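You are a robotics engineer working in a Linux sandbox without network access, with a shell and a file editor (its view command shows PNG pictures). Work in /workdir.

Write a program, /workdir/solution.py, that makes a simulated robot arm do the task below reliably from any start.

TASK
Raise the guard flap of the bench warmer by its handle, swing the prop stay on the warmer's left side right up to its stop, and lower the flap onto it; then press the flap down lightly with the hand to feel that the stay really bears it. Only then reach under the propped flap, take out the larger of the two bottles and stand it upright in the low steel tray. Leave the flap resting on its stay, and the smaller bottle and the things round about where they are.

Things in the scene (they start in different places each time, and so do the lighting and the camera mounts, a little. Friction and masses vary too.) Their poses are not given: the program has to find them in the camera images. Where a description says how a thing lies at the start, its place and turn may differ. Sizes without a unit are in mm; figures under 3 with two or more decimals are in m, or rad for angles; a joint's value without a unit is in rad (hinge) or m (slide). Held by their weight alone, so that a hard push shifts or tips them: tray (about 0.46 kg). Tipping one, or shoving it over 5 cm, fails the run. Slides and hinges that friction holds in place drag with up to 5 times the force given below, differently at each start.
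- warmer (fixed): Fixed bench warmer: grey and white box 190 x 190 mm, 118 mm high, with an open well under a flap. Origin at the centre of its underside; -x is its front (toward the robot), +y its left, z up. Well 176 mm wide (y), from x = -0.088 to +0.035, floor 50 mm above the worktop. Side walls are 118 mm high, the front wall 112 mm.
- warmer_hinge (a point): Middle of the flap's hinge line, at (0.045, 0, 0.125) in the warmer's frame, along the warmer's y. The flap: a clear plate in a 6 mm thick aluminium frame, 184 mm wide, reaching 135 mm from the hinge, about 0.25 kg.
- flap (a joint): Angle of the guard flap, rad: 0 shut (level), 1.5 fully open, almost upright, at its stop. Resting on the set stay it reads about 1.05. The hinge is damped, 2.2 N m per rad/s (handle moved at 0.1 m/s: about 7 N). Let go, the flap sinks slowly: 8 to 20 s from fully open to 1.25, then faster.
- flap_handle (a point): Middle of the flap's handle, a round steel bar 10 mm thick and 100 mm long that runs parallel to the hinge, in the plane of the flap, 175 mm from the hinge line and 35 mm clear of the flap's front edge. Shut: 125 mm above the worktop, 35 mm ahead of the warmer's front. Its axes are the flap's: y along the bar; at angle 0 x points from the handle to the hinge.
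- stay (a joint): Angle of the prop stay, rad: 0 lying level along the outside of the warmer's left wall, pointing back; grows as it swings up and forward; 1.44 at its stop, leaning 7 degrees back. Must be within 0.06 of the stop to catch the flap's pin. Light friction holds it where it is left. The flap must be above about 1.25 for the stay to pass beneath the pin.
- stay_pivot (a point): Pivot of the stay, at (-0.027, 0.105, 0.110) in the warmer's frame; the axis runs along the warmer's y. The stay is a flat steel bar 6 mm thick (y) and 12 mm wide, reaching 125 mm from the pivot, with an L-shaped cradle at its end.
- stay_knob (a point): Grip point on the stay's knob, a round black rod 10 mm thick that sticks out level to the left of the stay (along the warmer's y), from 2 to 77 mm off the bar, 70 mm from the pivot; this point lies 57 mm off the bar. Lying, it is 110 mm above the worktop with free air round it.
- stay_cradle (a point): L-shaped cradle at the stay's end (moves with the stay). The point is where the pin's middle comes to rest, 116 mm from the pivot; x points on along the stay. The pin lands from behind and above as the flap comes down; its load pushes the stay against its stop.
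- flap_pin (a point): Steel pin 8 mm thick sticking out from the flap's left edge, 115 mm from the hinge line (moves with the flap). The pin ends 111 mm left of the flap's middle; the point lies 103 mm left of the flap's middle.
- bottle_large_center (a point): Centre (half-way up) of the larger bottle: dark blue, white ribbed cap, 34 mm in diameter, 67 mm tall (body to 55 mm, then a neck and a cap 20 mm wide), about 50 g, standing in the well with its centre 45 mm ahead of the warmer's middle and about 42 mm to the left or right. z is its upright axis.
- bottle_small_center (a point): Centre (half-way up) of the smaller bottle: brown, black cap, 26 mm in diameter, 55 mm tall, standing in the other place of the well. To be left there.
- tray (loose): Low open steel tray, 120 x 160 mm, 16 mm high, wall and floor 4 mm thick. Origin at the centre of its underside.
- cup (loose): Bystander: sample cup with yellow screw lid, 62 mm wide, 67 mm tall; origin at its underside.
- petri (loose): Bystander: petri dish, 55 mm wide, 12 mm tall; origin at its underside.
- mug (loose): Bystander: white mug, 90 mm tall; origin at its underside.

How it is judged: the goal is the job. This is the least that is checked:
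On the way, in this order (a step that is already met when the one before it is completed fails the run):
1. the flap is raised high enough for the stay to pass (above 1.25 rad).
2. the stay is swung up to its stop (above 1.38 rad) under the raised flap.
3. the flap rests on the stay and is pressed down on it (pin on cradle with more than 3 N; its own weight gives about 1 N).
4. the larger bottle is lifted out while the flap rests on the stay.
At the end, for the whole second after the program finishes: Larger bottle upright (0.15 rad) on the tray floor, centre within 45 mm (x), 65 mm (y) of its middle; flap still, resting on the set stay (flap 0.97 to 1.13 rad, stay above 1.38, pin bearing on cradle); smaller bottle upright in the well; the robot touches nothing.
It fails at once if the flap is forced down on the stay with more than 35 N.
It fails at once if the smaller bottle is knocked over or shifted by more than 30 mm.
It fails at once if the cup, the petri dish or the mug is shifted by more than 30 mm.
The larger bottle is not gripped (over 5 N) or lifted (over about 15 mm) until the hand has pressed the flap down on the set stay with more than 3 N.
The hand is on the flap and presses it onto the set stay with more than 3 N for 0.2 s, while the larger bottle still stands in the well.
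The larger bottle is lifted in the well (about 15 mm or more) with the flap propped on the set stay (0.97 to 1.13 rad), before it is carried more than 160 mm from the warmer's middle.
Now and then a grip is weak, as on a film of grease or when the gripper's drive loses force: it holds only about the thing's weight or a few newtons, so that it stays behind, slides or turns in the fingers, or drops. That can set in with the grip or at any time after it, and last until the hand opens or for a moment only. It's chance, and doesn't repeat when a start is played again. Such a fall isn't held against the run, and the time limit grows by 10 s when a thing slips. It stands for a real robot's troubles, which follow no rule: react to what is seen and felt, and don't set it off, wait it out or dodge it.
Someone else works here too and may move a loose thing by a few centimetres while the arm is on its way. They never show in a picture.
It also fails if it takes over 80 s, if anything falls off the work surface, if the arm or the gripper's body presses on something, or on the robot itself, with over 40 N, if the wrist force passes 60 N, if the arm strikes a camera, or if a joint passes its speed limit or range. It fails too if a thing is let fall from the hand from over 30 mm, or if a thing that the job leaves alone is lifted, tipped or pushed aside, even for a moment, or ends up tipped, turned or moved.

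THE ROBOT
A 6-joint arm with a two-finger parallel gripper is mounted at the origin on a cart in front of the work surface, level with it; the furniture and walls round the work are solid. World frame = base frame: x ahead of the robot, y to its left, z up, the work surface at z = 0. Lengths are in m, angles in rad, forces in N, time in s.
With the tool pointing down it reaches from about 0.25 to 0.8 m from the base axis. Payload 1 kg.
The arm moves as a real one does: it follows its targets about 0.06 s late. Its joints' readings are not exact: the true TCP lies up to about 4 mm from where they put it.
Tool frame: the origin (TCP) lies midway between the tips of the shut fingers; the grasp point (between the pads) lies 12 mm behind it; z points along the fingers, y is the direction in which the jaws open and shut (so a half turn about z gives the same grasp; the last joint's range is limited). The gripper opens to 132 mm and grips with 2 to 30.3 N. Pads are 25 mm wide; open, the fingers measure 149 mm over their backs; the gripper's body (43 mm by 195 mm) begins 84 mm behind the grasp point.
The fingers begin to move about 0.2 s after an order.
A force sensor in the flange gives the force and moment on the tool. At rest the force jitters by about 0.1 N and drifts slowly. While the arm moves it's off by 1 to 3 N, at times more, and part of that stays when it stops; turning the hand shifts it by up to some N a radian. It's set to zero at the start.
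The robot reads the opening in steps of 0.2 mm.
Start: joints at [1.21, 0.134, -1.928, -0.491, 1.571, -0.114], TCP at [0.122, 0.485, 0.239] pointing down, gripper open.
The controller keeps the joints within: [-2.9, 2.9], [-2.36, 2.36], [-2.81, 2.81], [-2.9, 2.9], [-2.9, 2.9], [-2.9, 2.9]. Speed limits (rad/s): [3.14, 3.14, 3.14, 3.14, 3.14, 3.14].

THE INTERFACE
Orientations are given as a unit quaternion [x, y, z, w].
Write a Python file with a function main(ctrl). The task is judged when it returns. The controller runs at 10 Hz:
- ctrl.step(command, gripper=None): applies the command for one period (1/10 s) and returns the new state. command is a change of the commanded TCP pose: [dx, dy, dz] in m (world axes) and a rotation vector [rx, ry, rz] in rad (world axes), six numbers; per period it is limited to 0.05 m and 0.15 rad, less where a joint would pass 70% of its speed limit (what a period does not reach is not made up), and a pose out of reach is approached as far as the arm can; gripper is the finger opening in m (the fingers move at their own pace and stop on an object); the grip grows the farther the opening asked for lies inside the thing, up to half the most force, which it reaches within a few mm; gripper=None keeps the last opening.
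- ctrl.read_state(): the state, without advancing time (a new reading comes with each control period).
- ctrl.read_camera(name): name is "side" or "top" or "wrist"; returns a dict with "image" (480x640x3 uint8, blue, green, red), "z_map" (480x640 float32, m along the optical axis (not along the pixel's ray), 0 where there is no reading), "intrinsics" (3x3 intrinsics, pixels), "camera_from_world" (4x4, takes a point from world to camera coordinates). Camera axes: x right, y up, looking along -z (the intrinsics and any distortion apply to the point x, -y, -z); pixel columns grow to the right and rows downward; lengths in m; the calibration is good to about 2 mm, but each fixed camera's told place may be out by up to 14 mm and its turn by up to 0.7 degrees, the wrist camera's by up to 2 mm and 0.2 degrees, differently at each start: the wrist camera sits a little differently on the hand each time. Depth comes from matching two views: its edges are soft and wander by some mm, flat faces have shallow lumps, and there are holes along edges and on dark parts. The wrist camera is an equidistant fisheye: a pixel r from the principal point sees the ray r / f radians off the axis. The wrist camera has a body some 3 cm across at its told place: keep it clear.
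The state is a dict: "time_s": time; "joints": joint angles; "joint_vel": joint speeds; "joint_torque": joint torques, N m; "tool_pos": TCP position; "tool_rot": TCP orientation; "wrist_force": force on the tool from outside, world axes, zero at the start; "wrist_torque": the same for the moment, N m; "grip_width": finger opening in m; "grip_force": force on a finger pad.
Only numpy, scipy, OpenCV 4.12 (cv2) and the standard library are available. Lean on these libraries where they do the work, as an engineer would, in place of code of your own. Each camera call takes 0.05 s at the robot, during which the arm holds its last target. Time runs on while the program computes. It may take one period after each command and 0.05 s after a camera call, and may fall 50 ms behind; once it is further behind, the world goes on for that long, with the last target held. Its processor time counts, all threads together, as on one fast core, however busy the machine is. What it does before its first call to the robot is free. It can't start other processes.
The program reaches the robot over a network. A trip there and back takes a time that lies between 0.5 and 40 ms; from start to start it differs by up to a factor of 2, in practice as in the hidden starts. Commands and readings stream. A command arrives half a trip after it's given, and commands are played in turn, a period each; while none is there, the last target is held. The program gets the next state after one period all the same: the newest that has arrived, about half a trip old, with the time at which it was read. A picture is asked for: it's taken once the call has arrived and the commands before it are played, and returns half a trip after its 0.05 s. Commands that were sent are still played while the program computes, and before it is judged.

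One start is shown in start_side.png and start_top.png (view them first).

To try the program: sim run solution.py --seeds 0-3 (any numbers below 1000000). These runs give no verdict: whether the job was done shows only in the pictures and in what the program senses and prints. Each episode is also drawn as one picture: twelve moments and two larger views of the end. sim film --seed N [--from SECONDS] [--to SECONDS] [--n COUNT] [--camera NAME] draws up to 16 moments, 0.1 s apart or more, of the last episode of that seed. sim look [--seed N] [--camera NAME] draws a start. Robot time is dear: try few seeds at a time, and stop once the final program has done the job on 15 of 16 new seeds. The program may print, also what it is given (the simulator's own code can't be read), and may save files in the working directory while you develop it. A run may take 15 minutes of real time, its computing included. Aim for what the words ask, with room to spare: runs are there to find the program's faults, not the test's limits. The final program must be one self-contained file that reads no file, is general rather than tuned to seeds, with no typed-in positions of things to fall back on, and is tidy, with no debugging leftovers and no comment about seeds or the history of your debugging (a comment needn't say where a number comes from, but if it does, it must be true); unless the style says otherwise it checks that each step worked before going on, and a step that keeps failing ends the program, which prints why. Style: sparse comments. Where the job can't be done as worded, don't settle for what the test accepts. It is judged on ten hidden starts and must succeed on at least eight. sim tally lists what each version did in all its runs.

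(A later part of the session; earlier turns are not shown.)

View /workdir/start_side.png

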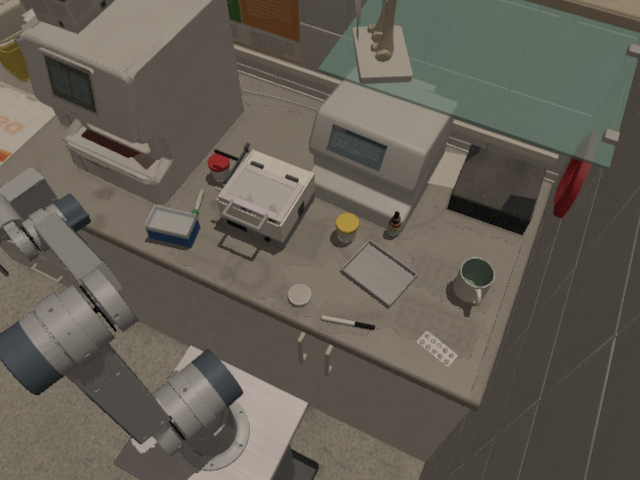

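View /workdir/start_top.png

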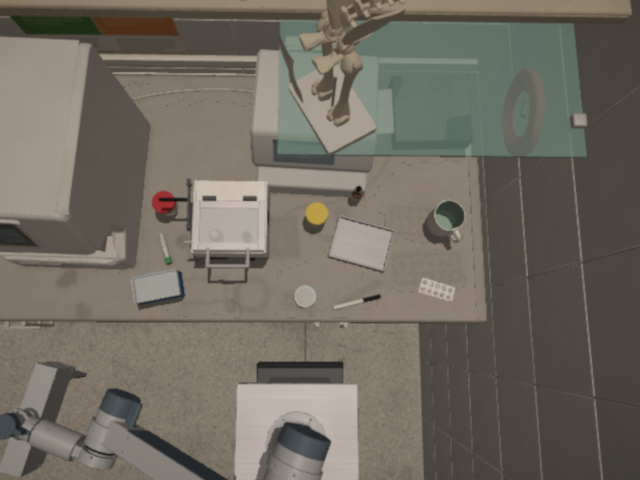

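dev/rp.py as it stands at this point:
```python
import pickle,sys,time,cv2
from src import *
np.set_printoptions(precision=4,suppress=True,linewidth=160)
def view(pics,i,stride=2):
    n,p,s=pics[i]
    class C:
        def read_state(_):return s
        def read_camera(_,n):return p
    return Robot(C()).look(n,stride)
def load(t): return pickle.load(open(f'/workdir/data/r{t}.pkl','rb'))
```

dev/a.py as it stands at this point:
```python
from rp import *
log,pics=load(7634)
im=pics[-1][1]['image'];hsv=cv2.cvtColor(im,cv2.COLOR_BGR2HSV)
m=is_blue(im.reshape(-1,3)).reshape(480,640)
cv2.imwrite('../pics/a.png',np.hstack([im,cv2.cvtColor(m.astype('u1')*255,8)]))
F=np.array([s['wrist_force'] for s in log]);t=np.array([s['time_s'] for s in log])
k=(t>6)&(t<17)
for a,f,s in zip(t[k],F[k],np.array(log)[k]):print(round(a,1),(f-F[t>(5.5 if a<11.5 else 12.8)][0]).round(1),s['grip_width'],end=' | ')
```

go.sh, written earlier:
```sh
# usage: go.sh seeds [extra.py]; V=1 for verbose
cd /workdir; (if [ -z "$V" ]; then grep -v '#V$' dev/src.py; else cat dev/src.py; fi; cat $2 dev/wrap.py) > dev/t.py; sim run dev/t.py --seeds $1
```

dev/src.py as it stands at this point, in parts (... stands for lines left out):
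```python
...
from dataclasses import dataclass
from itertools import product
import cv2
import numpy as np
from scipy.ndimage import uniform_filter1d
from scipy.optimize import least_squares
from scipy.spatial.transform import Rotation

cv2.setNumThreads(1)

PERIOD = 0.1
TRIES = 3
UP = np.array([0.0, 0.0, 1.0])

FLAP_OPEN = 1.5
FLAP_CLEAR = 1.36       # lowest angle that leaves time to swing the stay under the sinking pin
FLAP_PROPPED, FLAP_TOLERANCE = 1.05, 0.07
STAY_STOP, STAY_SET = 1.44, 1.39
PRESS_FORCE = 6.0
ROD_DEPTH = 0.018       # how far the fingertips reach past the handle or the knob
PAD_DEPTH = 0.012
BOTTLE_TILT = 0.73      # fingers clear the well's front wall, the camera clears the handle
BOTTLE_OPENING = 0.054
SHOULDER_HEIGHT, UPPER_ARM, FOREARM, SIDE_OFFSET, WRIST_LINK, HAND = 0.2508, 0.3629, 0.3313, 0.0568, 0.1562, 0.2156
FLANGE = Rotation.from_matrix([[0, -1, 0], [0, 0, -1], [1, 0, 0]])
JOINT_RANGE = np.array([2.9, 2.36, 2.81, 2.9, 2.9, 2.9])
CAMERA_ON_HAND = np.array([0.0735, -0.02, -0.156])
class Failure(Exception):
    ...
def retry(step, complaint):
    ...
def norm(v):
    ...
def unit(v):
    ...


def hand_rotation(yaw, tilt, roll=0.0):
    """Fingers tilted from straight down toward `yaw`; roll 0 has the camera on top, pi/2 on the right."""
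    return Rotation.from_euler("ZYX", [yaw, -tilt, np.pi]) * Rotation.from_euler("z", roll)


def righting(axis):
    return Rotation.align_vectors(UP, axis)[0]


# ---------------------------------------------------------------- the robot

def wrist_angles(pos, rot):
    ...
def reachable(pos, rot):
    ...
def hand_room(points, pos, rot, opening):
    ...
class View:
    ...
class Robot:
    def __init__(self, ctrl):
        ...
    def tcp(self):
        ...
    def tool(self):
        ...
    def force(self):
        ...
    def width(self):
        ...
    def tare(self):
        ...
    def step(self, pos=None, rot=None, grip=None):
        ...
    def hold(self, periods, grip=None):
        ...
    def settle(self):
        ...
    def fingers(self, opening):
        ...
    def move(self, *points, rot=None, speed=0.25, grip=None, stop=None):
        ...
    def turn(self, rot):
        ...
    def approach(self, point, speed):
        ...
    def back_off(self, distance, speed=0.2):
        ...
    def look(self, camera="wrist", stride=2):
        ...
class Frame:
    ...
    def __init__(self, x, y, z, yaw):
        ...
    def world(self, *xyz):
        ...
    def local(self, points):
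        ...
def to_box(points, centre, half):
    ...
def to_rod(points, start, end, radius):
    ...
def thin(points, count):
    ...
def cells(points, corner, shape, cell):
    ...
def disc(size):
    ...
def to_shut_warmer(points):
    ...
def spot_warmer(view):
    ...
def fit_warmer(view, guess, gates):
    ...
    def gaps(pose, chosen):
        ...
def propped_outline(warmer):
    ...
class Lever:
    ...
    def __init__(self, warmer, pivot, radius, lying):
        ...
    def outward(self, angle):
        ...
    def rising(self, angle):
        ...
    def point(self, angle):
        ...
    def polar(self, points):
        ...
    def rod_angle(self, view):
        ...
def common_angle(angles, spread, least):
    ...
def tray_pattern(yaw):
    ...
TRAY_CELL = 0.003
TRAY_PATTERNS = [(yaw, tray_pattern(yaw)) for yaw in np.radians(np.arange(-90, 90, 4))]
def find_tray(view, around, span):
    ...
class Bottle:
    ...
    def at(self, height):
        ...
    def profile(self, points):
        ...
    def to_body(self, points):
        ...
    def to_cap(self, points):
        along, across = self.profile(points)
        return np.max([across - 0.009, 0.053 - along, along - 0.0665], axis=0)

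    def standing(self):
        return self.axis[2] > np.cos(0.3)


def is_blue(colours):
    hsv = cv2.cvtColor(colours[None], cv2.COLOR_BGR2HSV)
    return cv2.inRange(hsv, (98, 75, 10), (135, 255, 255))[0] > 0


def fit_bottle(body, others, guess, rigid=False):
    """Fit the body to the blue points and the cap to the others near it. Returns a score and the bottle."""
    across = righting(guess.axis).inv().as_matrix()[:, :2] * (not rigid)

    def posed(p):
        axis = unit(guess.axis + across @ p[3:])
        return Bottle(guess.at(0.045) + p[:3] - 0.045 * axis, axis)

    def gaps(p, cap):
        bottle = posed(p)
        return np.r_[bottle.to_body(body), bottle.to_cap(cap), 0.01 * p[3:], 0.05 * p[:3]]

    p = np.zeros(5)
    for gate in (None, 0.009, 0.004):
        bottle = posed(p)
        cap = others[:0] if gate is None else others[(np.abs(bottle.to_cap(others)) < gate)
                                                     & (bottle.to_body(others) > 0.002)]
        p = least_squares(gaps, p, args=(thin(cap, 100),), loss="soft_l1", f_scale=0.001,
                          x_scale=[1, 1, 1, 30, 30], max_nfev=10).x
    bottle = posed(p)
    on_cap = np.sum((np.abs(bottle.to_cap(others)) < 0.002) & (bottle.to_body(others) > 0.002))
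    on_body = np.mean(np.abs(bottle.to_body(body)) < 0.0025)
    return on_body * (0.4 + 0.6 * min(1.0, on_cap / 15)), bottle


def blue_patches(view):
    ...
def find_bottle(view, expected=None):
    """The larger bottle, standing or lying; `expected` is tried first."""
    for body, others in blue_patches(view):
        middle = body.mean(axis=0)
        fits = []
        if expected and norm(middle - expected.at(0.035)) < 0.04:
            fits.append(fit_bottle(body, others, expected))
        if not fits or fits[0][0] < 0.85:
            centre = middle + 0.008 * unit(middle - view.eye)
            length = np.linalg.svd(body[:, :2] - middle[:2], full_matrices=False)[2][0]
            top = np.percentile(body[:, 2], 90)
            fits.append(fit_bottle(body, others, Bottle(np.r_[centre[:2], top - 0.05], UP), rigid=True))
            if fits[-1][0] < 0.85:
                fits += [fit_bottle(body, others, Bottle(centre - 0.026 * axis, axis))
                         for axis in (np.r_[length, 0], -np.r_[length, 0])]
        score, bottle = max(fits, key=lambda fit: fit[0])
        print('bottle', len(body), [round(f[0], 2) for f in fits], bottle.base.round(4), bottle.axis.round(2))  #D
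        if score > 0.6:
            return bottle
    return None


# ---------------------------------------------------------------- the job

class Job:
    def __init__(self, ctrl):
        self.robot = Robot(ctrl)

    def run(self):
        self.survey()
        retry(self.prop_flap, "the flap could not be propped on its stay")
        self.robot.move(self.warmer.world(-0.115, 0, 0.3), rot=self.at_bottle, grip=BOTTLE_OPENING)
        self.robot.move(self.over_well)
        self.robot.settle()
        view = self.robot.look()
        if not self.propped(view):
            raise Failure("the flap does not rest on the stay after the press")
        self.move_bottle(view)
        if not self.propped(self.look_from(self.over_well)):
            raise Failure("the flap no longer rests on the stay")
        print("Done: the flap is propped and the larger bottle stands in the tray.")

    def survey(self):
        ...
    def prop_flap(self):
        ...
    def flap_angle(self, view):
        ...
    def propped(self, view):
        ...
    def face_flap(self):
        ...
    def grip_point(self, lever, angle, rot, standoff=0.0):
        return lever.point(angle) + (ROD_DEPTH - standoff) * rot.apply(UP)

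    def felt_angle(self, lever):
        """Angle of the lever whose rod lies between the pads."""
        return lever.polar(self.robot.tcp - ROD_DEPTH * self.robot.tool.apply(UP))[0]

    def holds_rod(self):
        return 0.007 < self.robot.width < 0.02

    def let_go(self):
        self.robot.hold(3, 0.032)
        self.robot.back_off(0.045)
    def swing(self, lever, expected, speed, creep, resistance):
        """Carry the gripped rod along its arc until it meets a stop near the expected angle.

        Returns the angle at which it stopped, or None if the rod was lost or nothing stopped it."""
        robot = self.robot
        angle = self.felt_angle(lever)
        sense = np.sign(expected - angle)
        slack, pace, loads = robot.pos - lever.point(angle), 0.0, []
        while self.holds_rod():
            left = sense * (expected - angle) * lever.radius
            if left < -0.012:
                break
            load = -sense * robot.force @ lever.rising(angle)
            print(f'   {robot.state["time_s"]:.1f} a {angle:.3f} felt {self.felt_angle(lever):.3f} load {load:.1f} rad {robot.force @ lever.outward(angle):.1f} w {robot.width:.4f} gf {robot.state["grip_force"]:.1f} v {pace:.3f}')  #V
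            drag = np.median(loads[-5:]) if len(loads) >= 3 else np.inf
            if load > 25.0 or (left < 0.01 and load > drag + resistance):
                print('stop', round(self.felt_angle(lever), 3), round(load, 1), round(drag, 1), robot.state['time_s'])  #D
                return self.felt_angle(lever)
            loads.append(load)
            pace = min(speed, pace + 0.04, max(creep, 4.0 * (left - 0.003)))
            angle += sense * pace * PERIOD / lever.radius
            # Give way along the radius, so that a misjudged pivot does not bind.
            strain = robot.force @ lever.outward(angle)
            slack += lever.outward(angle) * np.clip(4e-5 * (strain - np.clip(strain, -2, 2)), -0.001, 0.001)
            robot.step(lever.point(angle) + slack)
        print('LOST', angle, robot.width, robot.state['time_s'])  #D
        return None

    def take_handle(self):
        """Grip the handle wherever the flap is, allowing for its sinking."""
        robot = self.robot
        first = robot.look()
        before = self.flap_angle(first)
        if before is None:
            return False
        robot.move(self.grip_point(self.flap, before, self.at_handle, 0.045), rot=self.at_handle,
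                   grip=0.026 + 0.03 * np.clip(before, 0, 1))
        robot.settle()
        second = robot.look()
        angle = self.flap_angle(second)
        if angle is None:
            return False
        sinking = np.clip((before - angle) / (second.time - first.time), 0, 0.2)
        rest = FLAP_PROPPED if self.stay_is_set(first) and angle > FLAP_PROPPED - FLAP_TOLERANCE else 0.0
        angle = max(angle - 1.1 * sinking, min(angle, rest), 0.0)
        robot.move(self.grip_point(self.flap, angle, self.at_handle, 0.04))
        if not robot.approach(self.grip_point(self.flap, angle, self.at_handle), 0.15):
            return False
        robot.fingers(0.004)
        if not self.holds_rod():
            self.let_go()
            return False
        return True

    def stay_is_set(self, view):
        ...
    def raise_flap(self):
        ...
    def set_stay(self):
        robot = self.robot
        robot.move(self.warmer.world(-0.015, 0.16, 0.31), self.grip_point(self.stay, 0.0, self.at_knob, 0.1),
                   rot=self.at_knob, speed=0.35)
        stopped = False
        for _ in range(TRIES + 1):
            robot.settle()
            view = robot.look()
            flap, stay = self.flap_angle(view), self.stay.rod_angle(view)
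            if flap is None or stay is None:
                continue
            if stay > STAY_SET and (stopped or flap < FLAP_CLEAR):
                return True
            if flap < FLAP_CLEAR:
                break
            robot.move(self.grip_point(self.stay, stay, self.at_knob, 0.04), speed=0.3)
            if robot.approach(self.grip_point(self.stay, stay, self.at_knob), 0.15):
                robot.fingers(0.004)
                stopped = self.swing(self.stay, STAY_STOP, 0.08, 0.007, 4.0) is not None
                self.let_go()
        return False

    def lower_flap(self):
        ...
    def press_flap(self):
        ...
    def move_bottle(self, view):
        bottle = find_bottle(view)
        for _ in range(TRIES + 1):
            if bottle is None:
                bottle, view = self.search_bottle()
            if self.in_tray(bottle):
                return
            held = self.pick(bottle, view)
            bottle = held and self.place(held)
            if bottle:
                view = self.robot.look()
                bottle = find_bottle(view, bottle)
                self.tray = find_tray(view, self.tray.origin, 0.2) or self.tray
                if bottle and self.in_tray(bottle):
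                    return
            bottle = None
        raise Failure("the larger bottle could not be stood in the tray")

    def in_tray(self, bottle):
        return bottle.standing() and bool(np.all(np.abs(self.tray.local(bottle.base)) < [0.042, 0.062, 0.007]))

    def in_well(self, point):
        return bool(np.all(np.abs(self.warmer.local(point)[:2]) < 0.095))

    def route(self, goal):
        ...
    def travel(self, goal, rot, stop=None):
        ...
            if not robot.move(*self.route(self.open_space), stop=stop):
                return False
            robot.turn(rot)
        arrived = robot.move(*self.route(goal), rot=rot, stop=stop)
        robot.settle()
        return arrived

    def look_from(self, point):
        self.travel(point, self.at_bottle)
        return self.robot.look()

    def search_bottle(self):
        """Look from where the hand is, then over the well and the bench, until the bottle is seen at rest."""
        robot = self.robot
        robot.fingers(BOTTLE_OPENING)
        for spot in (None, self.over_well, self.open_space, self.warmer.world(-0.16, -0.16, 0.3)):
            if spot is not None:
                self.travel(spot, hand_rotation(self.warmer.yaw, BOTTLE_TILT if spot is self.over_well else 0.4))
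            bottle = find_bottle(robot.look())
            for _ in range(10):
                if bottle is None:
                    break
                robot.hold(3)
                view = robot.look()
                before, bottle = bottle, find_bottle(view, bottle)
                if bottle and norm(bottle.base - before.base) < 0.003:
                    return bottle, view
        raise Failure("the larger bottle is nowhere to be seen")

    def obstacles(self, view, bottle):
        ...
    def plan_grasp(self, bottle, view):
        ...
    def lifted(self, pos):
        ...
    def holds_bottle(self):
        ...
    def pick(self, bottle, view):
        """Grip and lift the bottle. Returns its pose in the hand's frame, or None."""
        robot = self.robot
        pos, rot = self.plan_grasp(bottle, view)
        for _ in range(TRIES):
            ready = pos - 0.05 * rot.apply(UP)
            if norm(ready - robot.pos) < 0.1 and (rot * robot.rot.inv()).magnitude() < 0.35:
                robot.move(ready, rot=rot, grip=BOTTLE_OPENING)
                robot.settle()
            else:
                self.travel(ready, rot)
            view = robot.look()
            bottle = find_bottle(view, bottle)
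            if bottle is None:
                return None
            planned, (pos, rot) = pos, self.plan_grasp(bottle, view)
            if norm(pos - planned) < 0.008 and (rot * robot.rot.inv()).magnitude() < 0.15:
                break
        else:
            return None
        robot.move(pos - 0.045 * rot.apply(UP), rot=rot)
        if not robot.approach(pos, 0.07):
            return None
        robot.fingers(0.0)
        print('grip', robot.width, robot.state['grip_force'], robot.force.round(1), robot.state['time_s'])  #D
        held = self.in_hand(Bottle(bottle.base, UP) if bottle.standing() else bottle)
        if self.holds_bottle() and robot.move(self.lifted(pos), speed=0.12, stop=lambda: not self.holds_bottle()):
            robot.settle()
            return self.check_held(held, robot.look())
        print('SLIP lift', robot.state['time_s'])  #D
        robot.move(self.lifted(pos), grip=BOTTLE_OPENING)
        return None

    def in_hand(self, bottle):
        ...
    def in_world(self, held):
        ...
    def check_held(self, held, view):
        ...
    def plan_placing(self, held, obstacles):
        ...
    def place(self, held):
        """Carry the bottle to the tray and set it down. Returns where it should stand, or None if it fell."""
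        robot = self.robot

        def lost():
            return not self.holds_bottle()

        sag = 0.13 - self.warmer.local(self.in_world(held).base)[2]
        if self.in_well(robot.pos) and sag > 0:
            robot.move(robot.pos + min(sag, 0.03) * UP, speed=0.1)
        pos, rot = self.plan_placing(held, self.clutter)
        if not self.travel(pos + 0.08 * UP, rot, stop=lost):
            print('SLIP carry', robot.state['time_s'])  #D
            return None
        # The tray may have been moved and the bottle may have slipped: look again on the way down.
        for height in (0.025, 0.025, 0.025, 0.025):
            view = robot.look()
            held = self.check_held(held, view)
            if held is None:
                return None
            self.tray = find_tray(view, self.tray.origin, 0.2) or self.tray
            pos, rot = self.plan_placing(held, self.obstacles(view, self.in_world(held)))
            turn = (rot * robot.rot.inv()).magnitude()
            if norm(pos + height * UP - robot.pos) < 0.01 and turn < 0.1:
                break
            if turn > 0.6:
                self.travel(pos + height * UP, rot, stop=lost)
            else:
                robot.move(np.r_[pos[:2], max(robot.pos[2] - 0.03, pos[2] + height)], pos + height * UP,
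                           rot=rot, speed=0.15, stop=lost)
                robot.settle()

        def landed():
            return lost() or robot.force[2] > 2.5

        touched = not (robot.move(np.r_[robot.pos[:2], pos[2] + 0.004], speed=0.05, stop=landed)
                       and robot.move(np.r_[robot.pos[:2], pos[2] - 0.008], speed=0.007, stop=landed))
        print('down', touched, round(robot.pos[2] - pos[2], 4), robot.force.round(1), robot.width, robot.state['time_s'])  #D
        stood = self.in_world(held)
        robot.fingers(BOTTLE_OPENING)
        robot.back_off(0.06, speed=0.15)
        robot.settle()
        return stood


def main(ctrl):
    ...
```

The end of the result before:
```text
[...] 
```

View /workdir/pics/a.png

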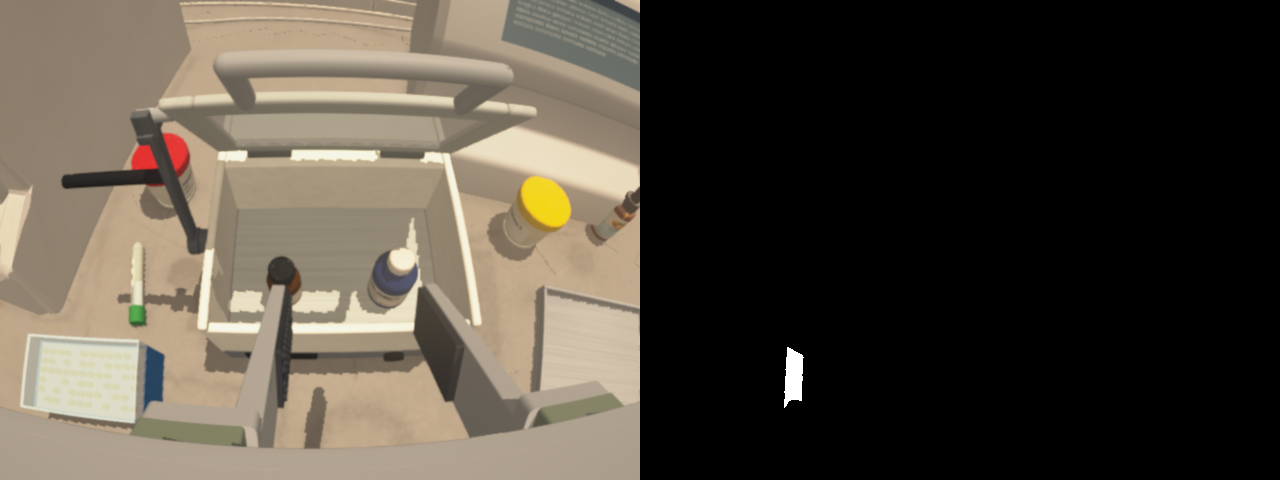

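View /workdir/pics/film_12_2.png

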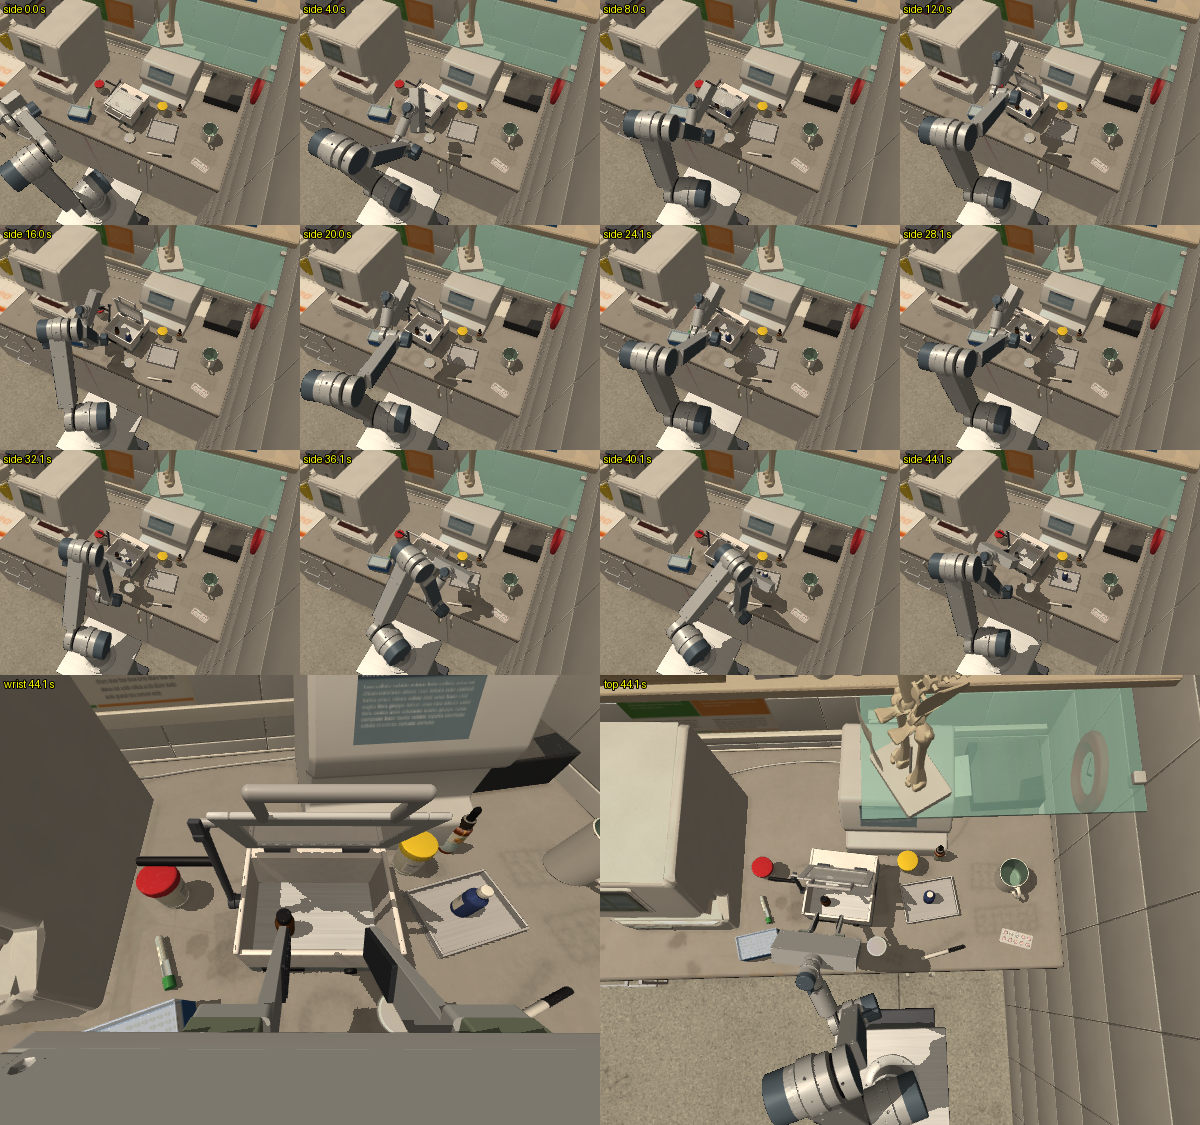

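```bash
cd /workdir/dev; cat > a.py <<'E'
from rp import *
Ws={6292:Frame(0.5667,0.1282,-0.0021,-0.1716),7634:Frame(.5634,.179,-.0005,.1612),1704:Frame(0.5532,0.1305,-0.0023,-0.143)}
for t,W in Ws.items():
    log,pics=load(t);print(t)
    for i in range(1,len(pics)):
        v=view(pics,i);L=W.local(v.points);o=f'  {i} {v.time:.1f}'
        for nm,piv,rad,y0,y1,sg in(('handle',(.045,.125),.175,-.04,.04,-1),('knob',(-.027,.11),.07,.125,.18,1)):
            d=L[:,[0,2]]-piv;k=(L[:,1]>y0)&(L[:,1]<y1)&(abs(norm(d)-rad)<.012)&(d[:,1]>-.015)&(sg*d[:,0]>-.01)
            if nm=='handle':k&=(d[:,1]>.1)|(d[:,1]<.015)
            if k.sum()>40:
                q=d[k];s=unit(v.points[k]-v.eye)@W.axes;c0=np.median(q+.004*s[:,[0,2]],0)
                c=least_squares(lambda c:norm(q-c)-.005,c0,loss='cauchy',f_scale=.0005).x
                o+=f' {nm} r {norm(c)*1e3:.1f}/{norm(c0)*1e3:.1f} a {np.arctan2(c[1],sg*c[0]):.3f}'
        for z0,z1 in((.02,.06),(.06,.1)):
          k=(abs(L[:,0]+.095)<.006)&(abs(L[:,1])<.08)&(L[:,2]>z0)&(L[:,2]<z1)
          if k.sum()>100:o+=f' front {np.median(L[k,0])*1e3:.1f}'
        k=(abs(L[:,0]-.035)<.006)&(abs(L[:,1])<.08)&(L[:,2]>.06)&(L[:,2]<.1)
        if k.sum()>100:o+=f' back {np.median(L[k,0])*1e3:.1f}'
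        k=(norm(abs(L[:,:2]-[-.046,0])-[0,.042])<.02)&(abs(L[:,2]-.097)<.004)
        if v.time>29 and k.sum()>30:
            ref=np.median(v.colours,0);c=v.colours/ref;r=c[:,0]/np.maximum(c[:,1:].max(1),.02)
            o+=f'\n     ref {ref} bottle {np.percentile(r[k&(L[:,1]<0)],[5,25,50,95])} rest {np.percentile(r[(L[:,1]<.15)&(L[:,1]>0)],[50,99,99.9])}'
        print(o)
E
python3 a.py
```

```text
6292
  1 2.8 handle r 176.6/177.3 a 0.005
  2 4.8 front -95.5 front -95.2
  3 4.8 handle r 175.8/176.0 a -0.001 front -95.8 front -95.3
  4 5.8 handle r 175.4/175.9 a -0.003 front -95.8 front -95.4
  5 13.2 knob r 69.5/69.2 a -0.017 back 35.0
  6 17.8 handle r 174.0/174.2 a 1.430 knob r 68.5/69.7 a 1.443 back 35.1
  7 19.5 handle r 173.7/174.9 a 1.398 back 34.9
  8 20.4 handle r 174.0/175.1 a 1.384
  9 30.4 handle r 173.8/174.8 a 1.046 knob r 68.5/69.6 a 1.454 back 33.9
     ref [120. 135. 146.] bottle [1.5838 1.7224 1.7443 1.7857] rest [1.0219 1.125  1.1842]
  10 31.3 back 33.7
     ref [112. 123. 129.] bottle [1.6117 1.6816 1.7083 1.7463] rest [1.0078 1.0982 1.1518]
  11 34.2 knob r 68.5/70.3 a 1.471 back 33.7
  12 36.0
  13 37.0
  14 40.2
  15 42.4 handle r 173.8/174.7 a 1.045 knob r 69.2/69.5 a 1.447 back 33.9
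7634
  1 2.6 handle r 177.5/177.8 a -0.003
  2 4.7 front -95.5
  3 4.7 front -95.6
  4 5.7 handle r 175.6/176.0 a -0.005 knob r 68.4/67.4 a 0.219 front -95.3 front -95.5
  5 12.9 knob r 68.6/68.0 a 0.221 back 34.2
  6 17.1 handle r 174.1/173.8 a 1.444 knob r 68.5/69.6 a 1.454 back 34.4
  7 18.8 handle r 173.9/174.5 a 1.425 back 34.7
  8 19.7 handle r 173.5/174.5 a 1.409
  9 30.9 handle r 173.6/174.6 a 1.035 knob r 67.3/68.6 a 1.487 back 32.2
     ref [125. 150. 166.] bottle [1.2905 1.3445 1.446  1.5055] rest [1.0061 1.14   1.1625]
1704
  1 2.7 handle r 176.3/176.2 a 0.001
  2 4.8 handle r 174.6/175.2 a 0.002 front -95.6 front -95.1
  3 4.8 front -95.9 front -95.2
  4 5.7 handle r 174.9/175.4 a -0.002 front -95.7 front -95.4
  5 13.1 knob r 69.9/69.4 a 0.178 back 35.0
  6 18.4 handle r 173.5/174.0 a 1.454 knob r 69.0/69.9 a 1.428 back 34.8
  7 20.0 handle r 173.5/174.7 a 1.434 back 34.3
  8 20.9 handle r 174.0/175.0 a 1.428
  9 31.1 handle r 173.5/174.4 a 1.046 knob r 68.6/69.5 a 1.435 back 33.9
     ref [137. 157. 172.] bottle [1.6841 1.7434 1.7719 1.7998] rest [1.0356 1.146  1.1733]
  10 31.9 back 34.0
     ref [125. 136. 144.] bottle [1.5897 1.6459 1.6781 1.7118] rest [0.9697 1.1107 1.1386]
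  11 34.9 knob r 68.4/70.0 a 1.447 back 34.0
  12 36.5 back 33.9
  13 37.4
  14 40.7
  15 42.7 handle r 173.5/174.4 a 1.046 knob r 68.5/69.3 a 1.441 back 33.8
```

```bash
cd /workdir; python3 - <<'E'
s=open('dev/src.py').read()
def rep(a,b,n=1):
    global s
    assert s.count(a)==n,(a,s.count(a)); s=s.replace(a,b)
a=s.index("def is_blue");b=s.index("def fit_bottle")
s=s[:a]+'''def is_blue(colours):
    """Dark blue, judged against the mostly grey scene so that the light's colour drops out."""
    blue, green, red = (colours / np.maximum(np.median(thin(colours, 2000), axis=0), 1)).T
    return (blue - 1.18 * np.maximum(green, red) > 0.04) & (green < 0.85)


'''+s[b:]
rep("        if score > 0.6:","        if score > 0.75:")
rep('''# ---------------------------------------------------------------- the job
''','''def tall_bottle_in_well(view, warmer):
    """The larger bottle standing in the well, told from the smaller by its height alone."""
    local = warmer.local(view.points)
    inside = (np.abs(local - [-0.026, 0, 0.09]) < [0.052, 0.075, 0.032]).all(axis=1)
    cap = inside & (local[:, 2] > 0.11)
    if cap.sum() < 20:
        return None
    middle = np.median(local[cap, :2], axis=0)
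    near = inside & (norm(local[:, :2] - middle) < 0.022)
    body = near & (local[:, 2] < 0.101)
    if body.sum() < 20:
        return None
    score, bottle = fit_bottle(thin(view.points[body], 200), view.points[near & ~body],
                               Bottle(warmer.world(*middle, 0.05), UP), rigid=True)
    print('well', round(score, 2), bottle.base.round(4), 'blue', is_blue(view.colours)[body].mean().round(2))  #D
    return bottle if score > 0.75 else None


# ---------------------------------------------------------------- the job
''')
rep("        bottle = find_bottle(view)\n        for _ in range(TRIES + 1)","        bottle = self.see_bottle(view)\n        for _ in range(TRIES + 1)")
rep("            bottle = find_bottle(robot.look())","            bottle = self.see_bottle(robot.look())")
rep("before, bottle = bottle, find_bottle(view, bottle)","before, bottle = bottle, self.see_bottle(view, bottle)")
rep("""            bottle = find_bottle(view, bottle)
            if bottle is None:
                return None""","""            bottle = self.see_bottle(view, bottle)
            if bottle is None:
                return None""")
rep("    def in_tray(self","""    def see_bottle(self, view, expected=None):
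        return tall_bottle_in_well(view, self.warmer) or find_bottle(view, expected)

    def in_tray(self""")
rep('''    def holds_rod(self):''','''    def close_on_rod(self):
        """Shut the fingers in small steps, giving way to the one that touches first."""
        robot = self.robot
        jaws = robot.rot.apply([0, 1, 0])
        for opening in (0.017, 0.017, 0.015, 0.013, 0.0115, 0.01, 0.004, 0.004, 0.004):
            robot.step(robot.pos + yielding(robot.force @ jaws) * jaws, grip=opening)
        return self.holds_rod()

    def holds_rod(self):''')
rep('''        robot.fingers(0.004)
        if not self.holds_rod():
''','''        if not self.close_on_rod():
''')
rep('''                robot.fingers(0.004)
                stopped = self.swing(self.stay, STAY_STOP, 0.08, 0.007, 4.0) is not None
''','''                stopped = self.close_on_rod() and self.swing(self.stay, STAY_STOP, 0.08, 0.007, 4.0) is not None
''')
rep('''            strain = robot.force @ lever.outward(angle)
            slack += lever.outward(angle) * np.clip(4e-5 * (strain - np.clip(strain, -2, 2)), -0.001, 0.001)
''','''            slack += lever.outward(angle) * yielding(robot.force @ lever.outward(angle))
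''')
rep('''def righting(''','''def yielding(force):
    """How far to give way to a force in one period."""
    return np.clip(4e-5 * (force - np.clip(force, -2, 2)), -0.001, 0.001)


def righting(''')
rep("        if not self.propped(self.look_from(self.over_well)):\n            raise Failure(\"the flap no longer rests on the stay\")\n",
"""        if self.robot.state["time_s"] < TIME_LIMIT - 8.0:
            self.travel(self.over_well, self.at_bottle)
            if not self.propped(self.robot.look()):
                raise Failure("the flap no longer rests on the stay")
""")
rep('''    def look_from(self, point):
        self.travel(point, self.at_bottle)
        return self.robot.look()

''','')
rep("PERIOD = 0.1\n","PERIOD = 0.1\nTIME_LIMIT = 80.0\n")
rep("""        for height in (0.025, 0.025, 0.025, 0.025):""","""        height = 0.025
        for _ in range(TRIES + 1):""")
open('dev/src.py','w').write(s)
E
cd dev; cat > a.py <<'E'
from rp import *
Ws={6292:Frame(0.5667,0.1282,-0.0021,-0.1716),7634:Frame(.5634,.179,-.0005,.1612),1704:Frame(0.5532,0.1305,-0.0023,-0.143)}
for t,W in Ws.items():
    log,pics=load(t);print(t)
    for i in range(9,len(pics)):
        v=view(pics,i);print(i);tall_bottle_in_well(v,W);find_bottle(v)
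E
python3 a.py | sed 's/np.float64//g'; cd ..; bash dev/go.sh 1,3,4,5 | sed 's/np.float64//g'
```

```text
6292
9
well 1.0 [0.5139 0.0978 0.0462] blue 0.98
bottle 226 [(1.0)] [0.514  0.0979 0.0463] [0. 0. 1.]
10
well 1.0 [0.5136 0.0973 0.0469] blue 1.0
bottle 381 [(1.0)] [0.5136 0.0973 0.0469] [0. 0. 1.]
11
bottle 228 [(1.0)] [0.5115 0.0974 0.1365] [0. 0. 1.]
12
bottle 221 [(1.0)] [ 0.5007 -0.1538  0.0772] [0. 0. 1.]
13
bottle 226 [(1.0)] [ 0.5039 -0.158   0.0284] [0. 0. 1.]
14
bottle 372 [(1.0)] [ 0.5042 -0.1576  0.0012] [0. 0. 1.]
15
bottle 213 [(0.96)] [ 0.5057 -0.158  -0.0015] [0. 0. 1.]
7634
9
well 1.0 [0.5234 0.1298 0.0468] blue 0.7
bottle 192 [(0.52), (0.6), (0.53)] [0.4245 0.3303 0.0027] [-0.39 -0.02  0.92]
bottle 182 [(1.0)] [0.5239 0.1296 0.047 ] [0. 0. 1.]
1704
9
well 1.0 [0.4999 0.0959 0.0462] blue 1.0
bottle 249 [(1.0)] [0.4998 0.096  0.0462] [0. 0. 1.]
10
well 1.0 [0.5001 0.0954 0.0468] blue 1.0
bottle 384 [(1.0)] [0.5001 0.0954 0.0468] [0. 0. 1.]
11
bottle 237 [(1.0)] [0.4996 0.0956 0.136 ] [0. 0. 1.]
12
bottle 230 [(1.0)] [ 0.5043 -0.1107  0.0776] [0. 0. 1.]
13
bottle 233 [(1.0)] [ 0.5258 -0.1226  0.0277] [0. 0. 1.]
14
bottle 397 [(1.0)] [ 0.5259 -0.1228  0.0009] [0. 0. 1.]
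15
bottle 165 [(0.97)] [ 0.5248 -0.1221 -0.0009] [0. 0. 1.]
seed 1: ran (45.46 s, 0.21 s of it while the program computed)
  peaks (forces smoothed over 0.04 s; joint_speed as a share of its limit): {'wrist_N': 24.66, 'joint_speed': 0.54}
  printed:
    warmer [ 0.5619  0.1806 -0.0007  0.1677] 0.9665071770334929
    tray 0.99 (array([ 0.501, -0.119,  0.   ]), (-0.1))
    warmer [ 5.632e-01  1.791e-01 -5.000e-04  1.630e-01] 0.9766652524395418
    flap 4.6083 0.0007728409527985505 stay None
    flap 5.5583 0.0009567745088734723 stay 0.24260019155894857
    stop 1.476 13.4 1.1 11.3417
    flap 13.4417 1.476144711641129 stay 0.2348330026626405
    stop 1.411 12.0 4.0 17.0167
    flap 18.0167 1.4371043780230472 stay 1.462199727727584
    flap 19.7 1.4140196814303312 stay 1.466434788685587
    flap 20.575 1.4007235384338599 stay 1.453735684907001
    stop 1.038 4.3 1.6 26.5583
    pressed 7 5.9 28.3583
    flap 32.0583 1.0331502269948558 stay 1.488824200941147
    well 1.0 [0.5233 0.1296 0.0469] blue 0.67
    grasp 0.0013 [-0.0394 -0.0424  0.0844] [0. 0. 0.]
    well 1.0 [0.5236 0.1297 0.0475] blue 0.94
    grasp 0.002 [-0.0391 -0.0424  0.0851] [0. 0. 0.]
    grip 0.032835 15.148019791558909 [-0.5 -0.4  0.6] 34.7167
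    bottle 215 [(1.0)] [0.52   0.1315 0.1367] [0.02 0.   1.  ]
    held [-0.0003 -0.0023 -0.0004] [0.02 0.   0.02] 0.032835 15.14662813173345
    placing 0.02 [ 0.5094 -0.1171  0.0384] [-0. -0.  0.]
    bottle 219 [(1.0)] [ 0.4986 -0.1178  0.0787] [0.03 0.05 1.  ]
    held [-0.0003 -0.0003 -0.0006] [ 0.02 -0.05  0.02] 0.032835 15.146586665268842
    tray 0.47 (array([ 0.498, -0.123,  0.   ]), (-0.03))
    placing 0.02 [ 0.5059 -0.1206  0.0389] [-0. -0.  0.]
    bottle 224 [(1.0)] [ 0.4985 -0.1231  0.0287] [0.03 0.04 1.  ]
    held [-0.0007 -0.001  -0.0008] [ 0.03 -0.04  0.03] 0.032835 15.146694164241126
    tray 0.6 (array([ 0.497, -0.12 ,  0.   ]), (-0.1))
    placing 0.02 [ 0.5054 -0.1181  0.039 ] [-0. -0.  0.]
    down True -0.0013 [-2.  -0.2  4.4] 0.032835 40.3333
    bottle 344 [(1.0)] [ 0.4986 -0.1226  0.002 ] [0.03 0.03 1.  ]
    tray 0.81 (array([ 0.5  , -0.121,  0.   ]), (-0.1))
    flap 44.075 1.033136142329817 stay 1.4931584981739567
    Done: the flap is propped and the larger bottle stands in the tray.
    qmin [-0.6  -0.29 -2.54 -2.35  1.39 -0.62] qmax [ 1.21  1.04 -1.79 -0.49  2.05  1.89]
    tag 7634
seed 3: ran (49.2 s, 0.38 s of it while the program computed)
  peaks (forces smoothed over 0.04 s; joint_speed as a share of its limit): {'wrist_N': 25.36, 'joint_speed': 0.56}; upsets: ['tray was moved 25 mm at 2.3 s']
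  printed:
    warmer [5.484e-01 1.264e-01 2.000e-04 3.750e-02] 0.9754601226993865
    tray 0.99 (array([ 0.471, -0.145,  0.   ]), (0.1))
    warmer [ 0.5477  0.1248 -0.0011  0.0288] 0.978343949044586
    flap 4.7583 8.923552167919005e-05 stay None
    flap 5.6917 0.0017189724352755444 stay 0.18867939092681263
    stop 1.481 9.8 1.9 11.3667
    flap 13.4667 1.4744242248682604 stay 0.16980515048743752
    stop 1.499 14.5 6.1 18.3333
    flap 19.3333 1.427962636669184 stay 1.469549506437088
    flap 20.9083 1.4077282112941596 stay 1.4657987488319753
    flap 21.775 1.396145754090841 stay 1.4606227878112021
    stop 1.046 4.5 0.6 26.5417
    pressed 7 5.9 28.2417
    flap 31.9417 1.044806858381133 stay 1.4783228645095465
    well 1.0 [0.5043 0.0803 0.0474] blue 0.88
    grasp 0.0035 [-0.0366 -0.0432  0.0855] [0. 0. 0.]
    well 1.0 [0.5044 0.0799 0.0482] blue 0.99
    grasp 0.0043 [-0.0365 -0.0437  0.0863] [0. 0. 0.]
    grip 0.032835 15.148840929887228 [ 0.   0.  -0.2] 34.5833
    SLIP lift 34.9833
    well 1.0 [0.5229 0.0821 0.0481] blue 1.0
    well 1.0 [0.5226 0.0819 0.0479] blue 1.0
    grasp 0.0 [-0.0185 -0.0405  0.0861] [0.  0.  0.2]
    well 1.0 [0.5224 0.082  0.0483] blue 1.0
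    grasp 0.0001 [-0.0187 -0.0405  0.0864] [0.  0.  0.2]
    grip 0.032437 15.147544478932105 [ 0.4 -0.6  0.5] 38.7917
    bottle 219 [(1.0)] [0.4983 0.0832 0.1373] [0.02 0.02 1.  ]
    held [-0.0003 -0.0008 -0.0004] [ 0.01 -0.01  0.01] 0.032437 15.138466904209054
    placing 0.02 [ 0.4804 -0.1448  0.0414] [-0.   -0.01 -0.06]
    bottle 207 [(1.0)] [ 0.4679 -0.1456  0.0786] [ 0.03 -0.02  1.  ]
    held [-0.0002 -0.0017 -0.0005] [0.02 0.01 0.02] 0.032437 15.138266183494125
    tray 0.53 (array([ 0.47 , -0.146,  0.   ]), (0.1))
    placing 0.02 [ 0.4799 -0.1454  0.0419] [-0.   -0.01 -0.06]
    bottle 219 [(1.0)] [ 0.4723 -0.1443  0.0299] [0.02 0.02 1.  ]
    held [-0.0006 -0.0007 -0.0008] [ 0.02 -0.01  0.02] 0.032437 15.138174542989873
    tray 0.59 (array([ 0.47 , -0.146,  0.   ]), (0.1))
    placing 0.02 [ 0.4794 -0.1458  0.042 ] [-0.   -0.01 -0.06]
    down True -0.0007 [-1.2  0.3  5.5] 0.032437 44.2667
    bottle 384 [(1.0)] [ 0.4718 -0.1432  0.0025] [ 0.03 -0.    1.  ]
    tray 0.8 (array([ 0.469, -0.147,  0.   ]), (0.1))
    flap 47.8167 1.0439454746899417 stay 1.4760721612730385
    Done: the flap is propped and the larger bottle stands in the tray.
    qmin [-0.61 -0.38 -2.62 -2.52  1.34 -0.46] qmax [ 1.21  1.08 -1.86 -0.49  1.95  1.96]
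    tag 2825
seed 4: ran (45.63 s, 0.47 s of it while the program computed)
  peaks (forces smoothed over 0.04 s; joint_speed as a share of its limit): {'wrist_N': 21.23, 'joint_speed': 0.5}
  printed:
    warmer [ 0.5793  0.1462 -0.003  -0.1447] 0.975897920604915
    tray 0.99 (array([ 0.48 , -0.153,  0.   ]), (0.31))
    warmer [ 0.5782  0.1445 -0.004  -0.1447] 0.9775137887144676
    flap 4.7583 0.008513040989245175 stay None
    flap 5.7167 0.004570767884152748 stay 0.23687790412422205
    stop 1.486 12.0 1.6 11.4
    flap 13.5 1.4945729643120986 stay 0.23359753704806996
    stop 1.384 10.1 4.4 17.2833
    flap 18.2833 1.4440916085099915 stay 1.4369408363718357
    flap 19.9667 1.4136252460675154 stay 1.4555112181383547
    flap 20.85 1.3995232061532346 stay None
    stop 1.05 4.6 1.9 26.6333
    pressed 7 5.9 28.4333
    flap 32.1333 1.053960892479542 stay 1.442036985777249
    well 1.0 [0.5302 0.1114 0.0455] blue 0.89
    grasp 0.0063 [-0.0347 -0.0397  0.0866] [0. 0. 0.]
    well 1.0 [0.5301 0.1108 0.0461] blue 1.0
    grasp 0.0067 [-0.0347 -0.0403  0.0872] [0. 0. 0.]
    grip 0.033034 15.148102644338906 [-0.2  1.1 -0.6] 34.7833
    bottle 222 [(1.0)] [0.5234 0.1128 0.1358] [ 0.01 -0.01  1.  ]
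    held [ 0.0002 -0.0017 -0.0004] [0.01 0.01 0.01] 0.033034 15.14724454430393
    placing 0.02 [ 0.4886 -0.1534  0.037 ] [ 0. -0.  0.]
    bottle 225 [(1.0)] [ 0.4776 -0.1495  0.0763] [ 0.02 -0.02  1.  ]
    held [ 0.0004 -0.002  -0.0004] [0.01 0.02 0.01] 0.033034 15.147563971253248
    tray 0.6 (array([ 0.479, -0.157,  0.   ]), (0.38))
    placing 0.02 [ 0.4881 -0.1569  0.0382] [ 0. -0.  0.]
    bottle 231 [(1.0)] [ 0.4813 -0.1551  0.0279] [ 0.01 -0.03  1.  ]
    held [-0.0002 -0.0027 -0.0006] [0.01 0.03 0.01] 0.033034 15.147329834882157
    tray 0.62 (array([ 0.479, -0.157,  0.   ]), (0.38))
    placing 0.02 [ 0.4876 -0.1573  0.0385] [ 0. -0.  0.]
    down True -0.0007 [-0.8 -0.6  4.1] 0.033034 40.5083
    bottle 354 [(1.0)] [ 0.4793 -0.1566  0.0007] [0.05 0.01 1.  ]
    tray 0.82 (array([ 0.478, -0.158,  0.   ]), (0.38))
    flap 44.2417 1.0534358691446146 stay 1.4441986925066832
    Done: the flap is propped and the larger bottle stands in the tray.
    qmin [-0.58 -0.25 -2.58 -2.53  1.21 -0.33] qmax [ 1.21  1.09 -1.64 -0.49  1.86  2.14]
    tag 5187
seed 5: ran (44.98 s, 0.37 s of it while the program computed)
  peaks (forces smoothed over 0.04 s; joint_speed as a share of its limit): {'wrist_N': 23.9, 'joint_speed': 0.5}
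  printed:
    warmer [ 0.5755  0.1675 -0.001  -0.0755] 0.9754135002235136
    tray 0.99 (array([ 0.481, -0.102,  0.   ]), (0.03))
    warmer [ 0.5724  0.1657 -0.0032 -0.0752] 0.9767932489451476
    flap 4.6167 0.0014218506637862474 stay None
    flap 5.575 0.0032585475688371693 stay 0.2976064207418454
    stop 1.487 11.9 1.8 11.3583
    flap 13.4583 1.4832958830904621 stay 0.2864812656380215
    stop 1.379 8.6 3.6 17.0417
    flap 18.0417 1.4305402937274496 stay 1.4461816232463551
    flap 19.725 1.3983968717204829 stay 1.4544588122134585
    flap 20.6083 1.3830348509261279 stay None
    stop 1.052 2.8 -0.0 26.0833
    pressed 7 5.6 27.7833
    flap 31.4833 1.0597825963929421 stay 1.4360683719200786
    well 1.0 [0.5293 0.2096 0.0472] blue 0.98
    grasp 0.0042 [-0.0383  0.0406  0.0875] [0. 0. 0.]
    well 1.0 [0.5289 0.21   0.0476] blue 1.0
    grasp 0.0041 [-0.0388  0.041   0.0879] [0. 0. 0.]
    grip 0.033034 15.149640653817187 [0.4 0.5 0.9] 34.15
    bottle 215 [(1.0)] [0.5255 0.2111 0.1369] [ 0.02 -0.01  1.  ]
    held [-0.0007 -0.0017 -0.0007] [0.02 0.   0.02] 0.033034 15.149418154778687
    placing 0.02 [ 0.4887 -0.1011  0.0385] [ 0. -0.  0.]
    bottle 235 [(1.0)] [ 0.4774 -0.0985  0.0784] [ 0.02 -0.02  1.  ]
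    held [-0.0003 -0.002  -0.0005] [0.01 0.02 0.01] 0.033034 15.149785051526123
    tray 0.49 (array([ 0.48 , -0.103,  0.   ]), (0.03))
    placing 0.02 [ 0.4882 -0.1016  0.0395] [ 0. -0.  0.]
    bottle 237 [(1.0)] [ 0.4825 -0.1002  0.029 ] [ 0.01 -0.02  1.  ]
    held [-0.0003 -0.0021 -0.0005] [0.01 0.03 0.01] 0.033034 15.149632472239318
    tray 0.55 (array([ 0.48 , -0.103,  0.   ]), (-0.03))
    placing 0.02 [ 0.4877 -0.1021  0.0395] [ 0. -0.  0.]
    down True -0.0007 [-0.3  0.3  3.7] 0.033034 39.9083
    bottle 398 [(1.0)] [ 0.4819 -0.1002  0.0024] [ 0.02 -0.03  1.  ]
    tray 0.78 (array([ 0.479, -0.104,  0.   ]), (-0.03))
    flap 43.575 1.0598747401055708 stay 1.4358337472855975
    Done: the flap is propped and the larger bottle stands in the tray.
    qmin [-0.46 -0.22 -2.57 -2.6   1.24 -0.29] qmax [ 1.21  1.1  -1.66 -0.49  1.83  2.11]
    tag 1680
seed 1 drawn, picture: /workdir/pics/film_16_1.png
seed 3 drawn, picture: /workdir/pics/film_16_3.png
seed 4 drawn, picture: /workdir/pics/film_16_4.png
seed 5 drawn, picture: /workdir/pics/film_16_5.png
4 run
```

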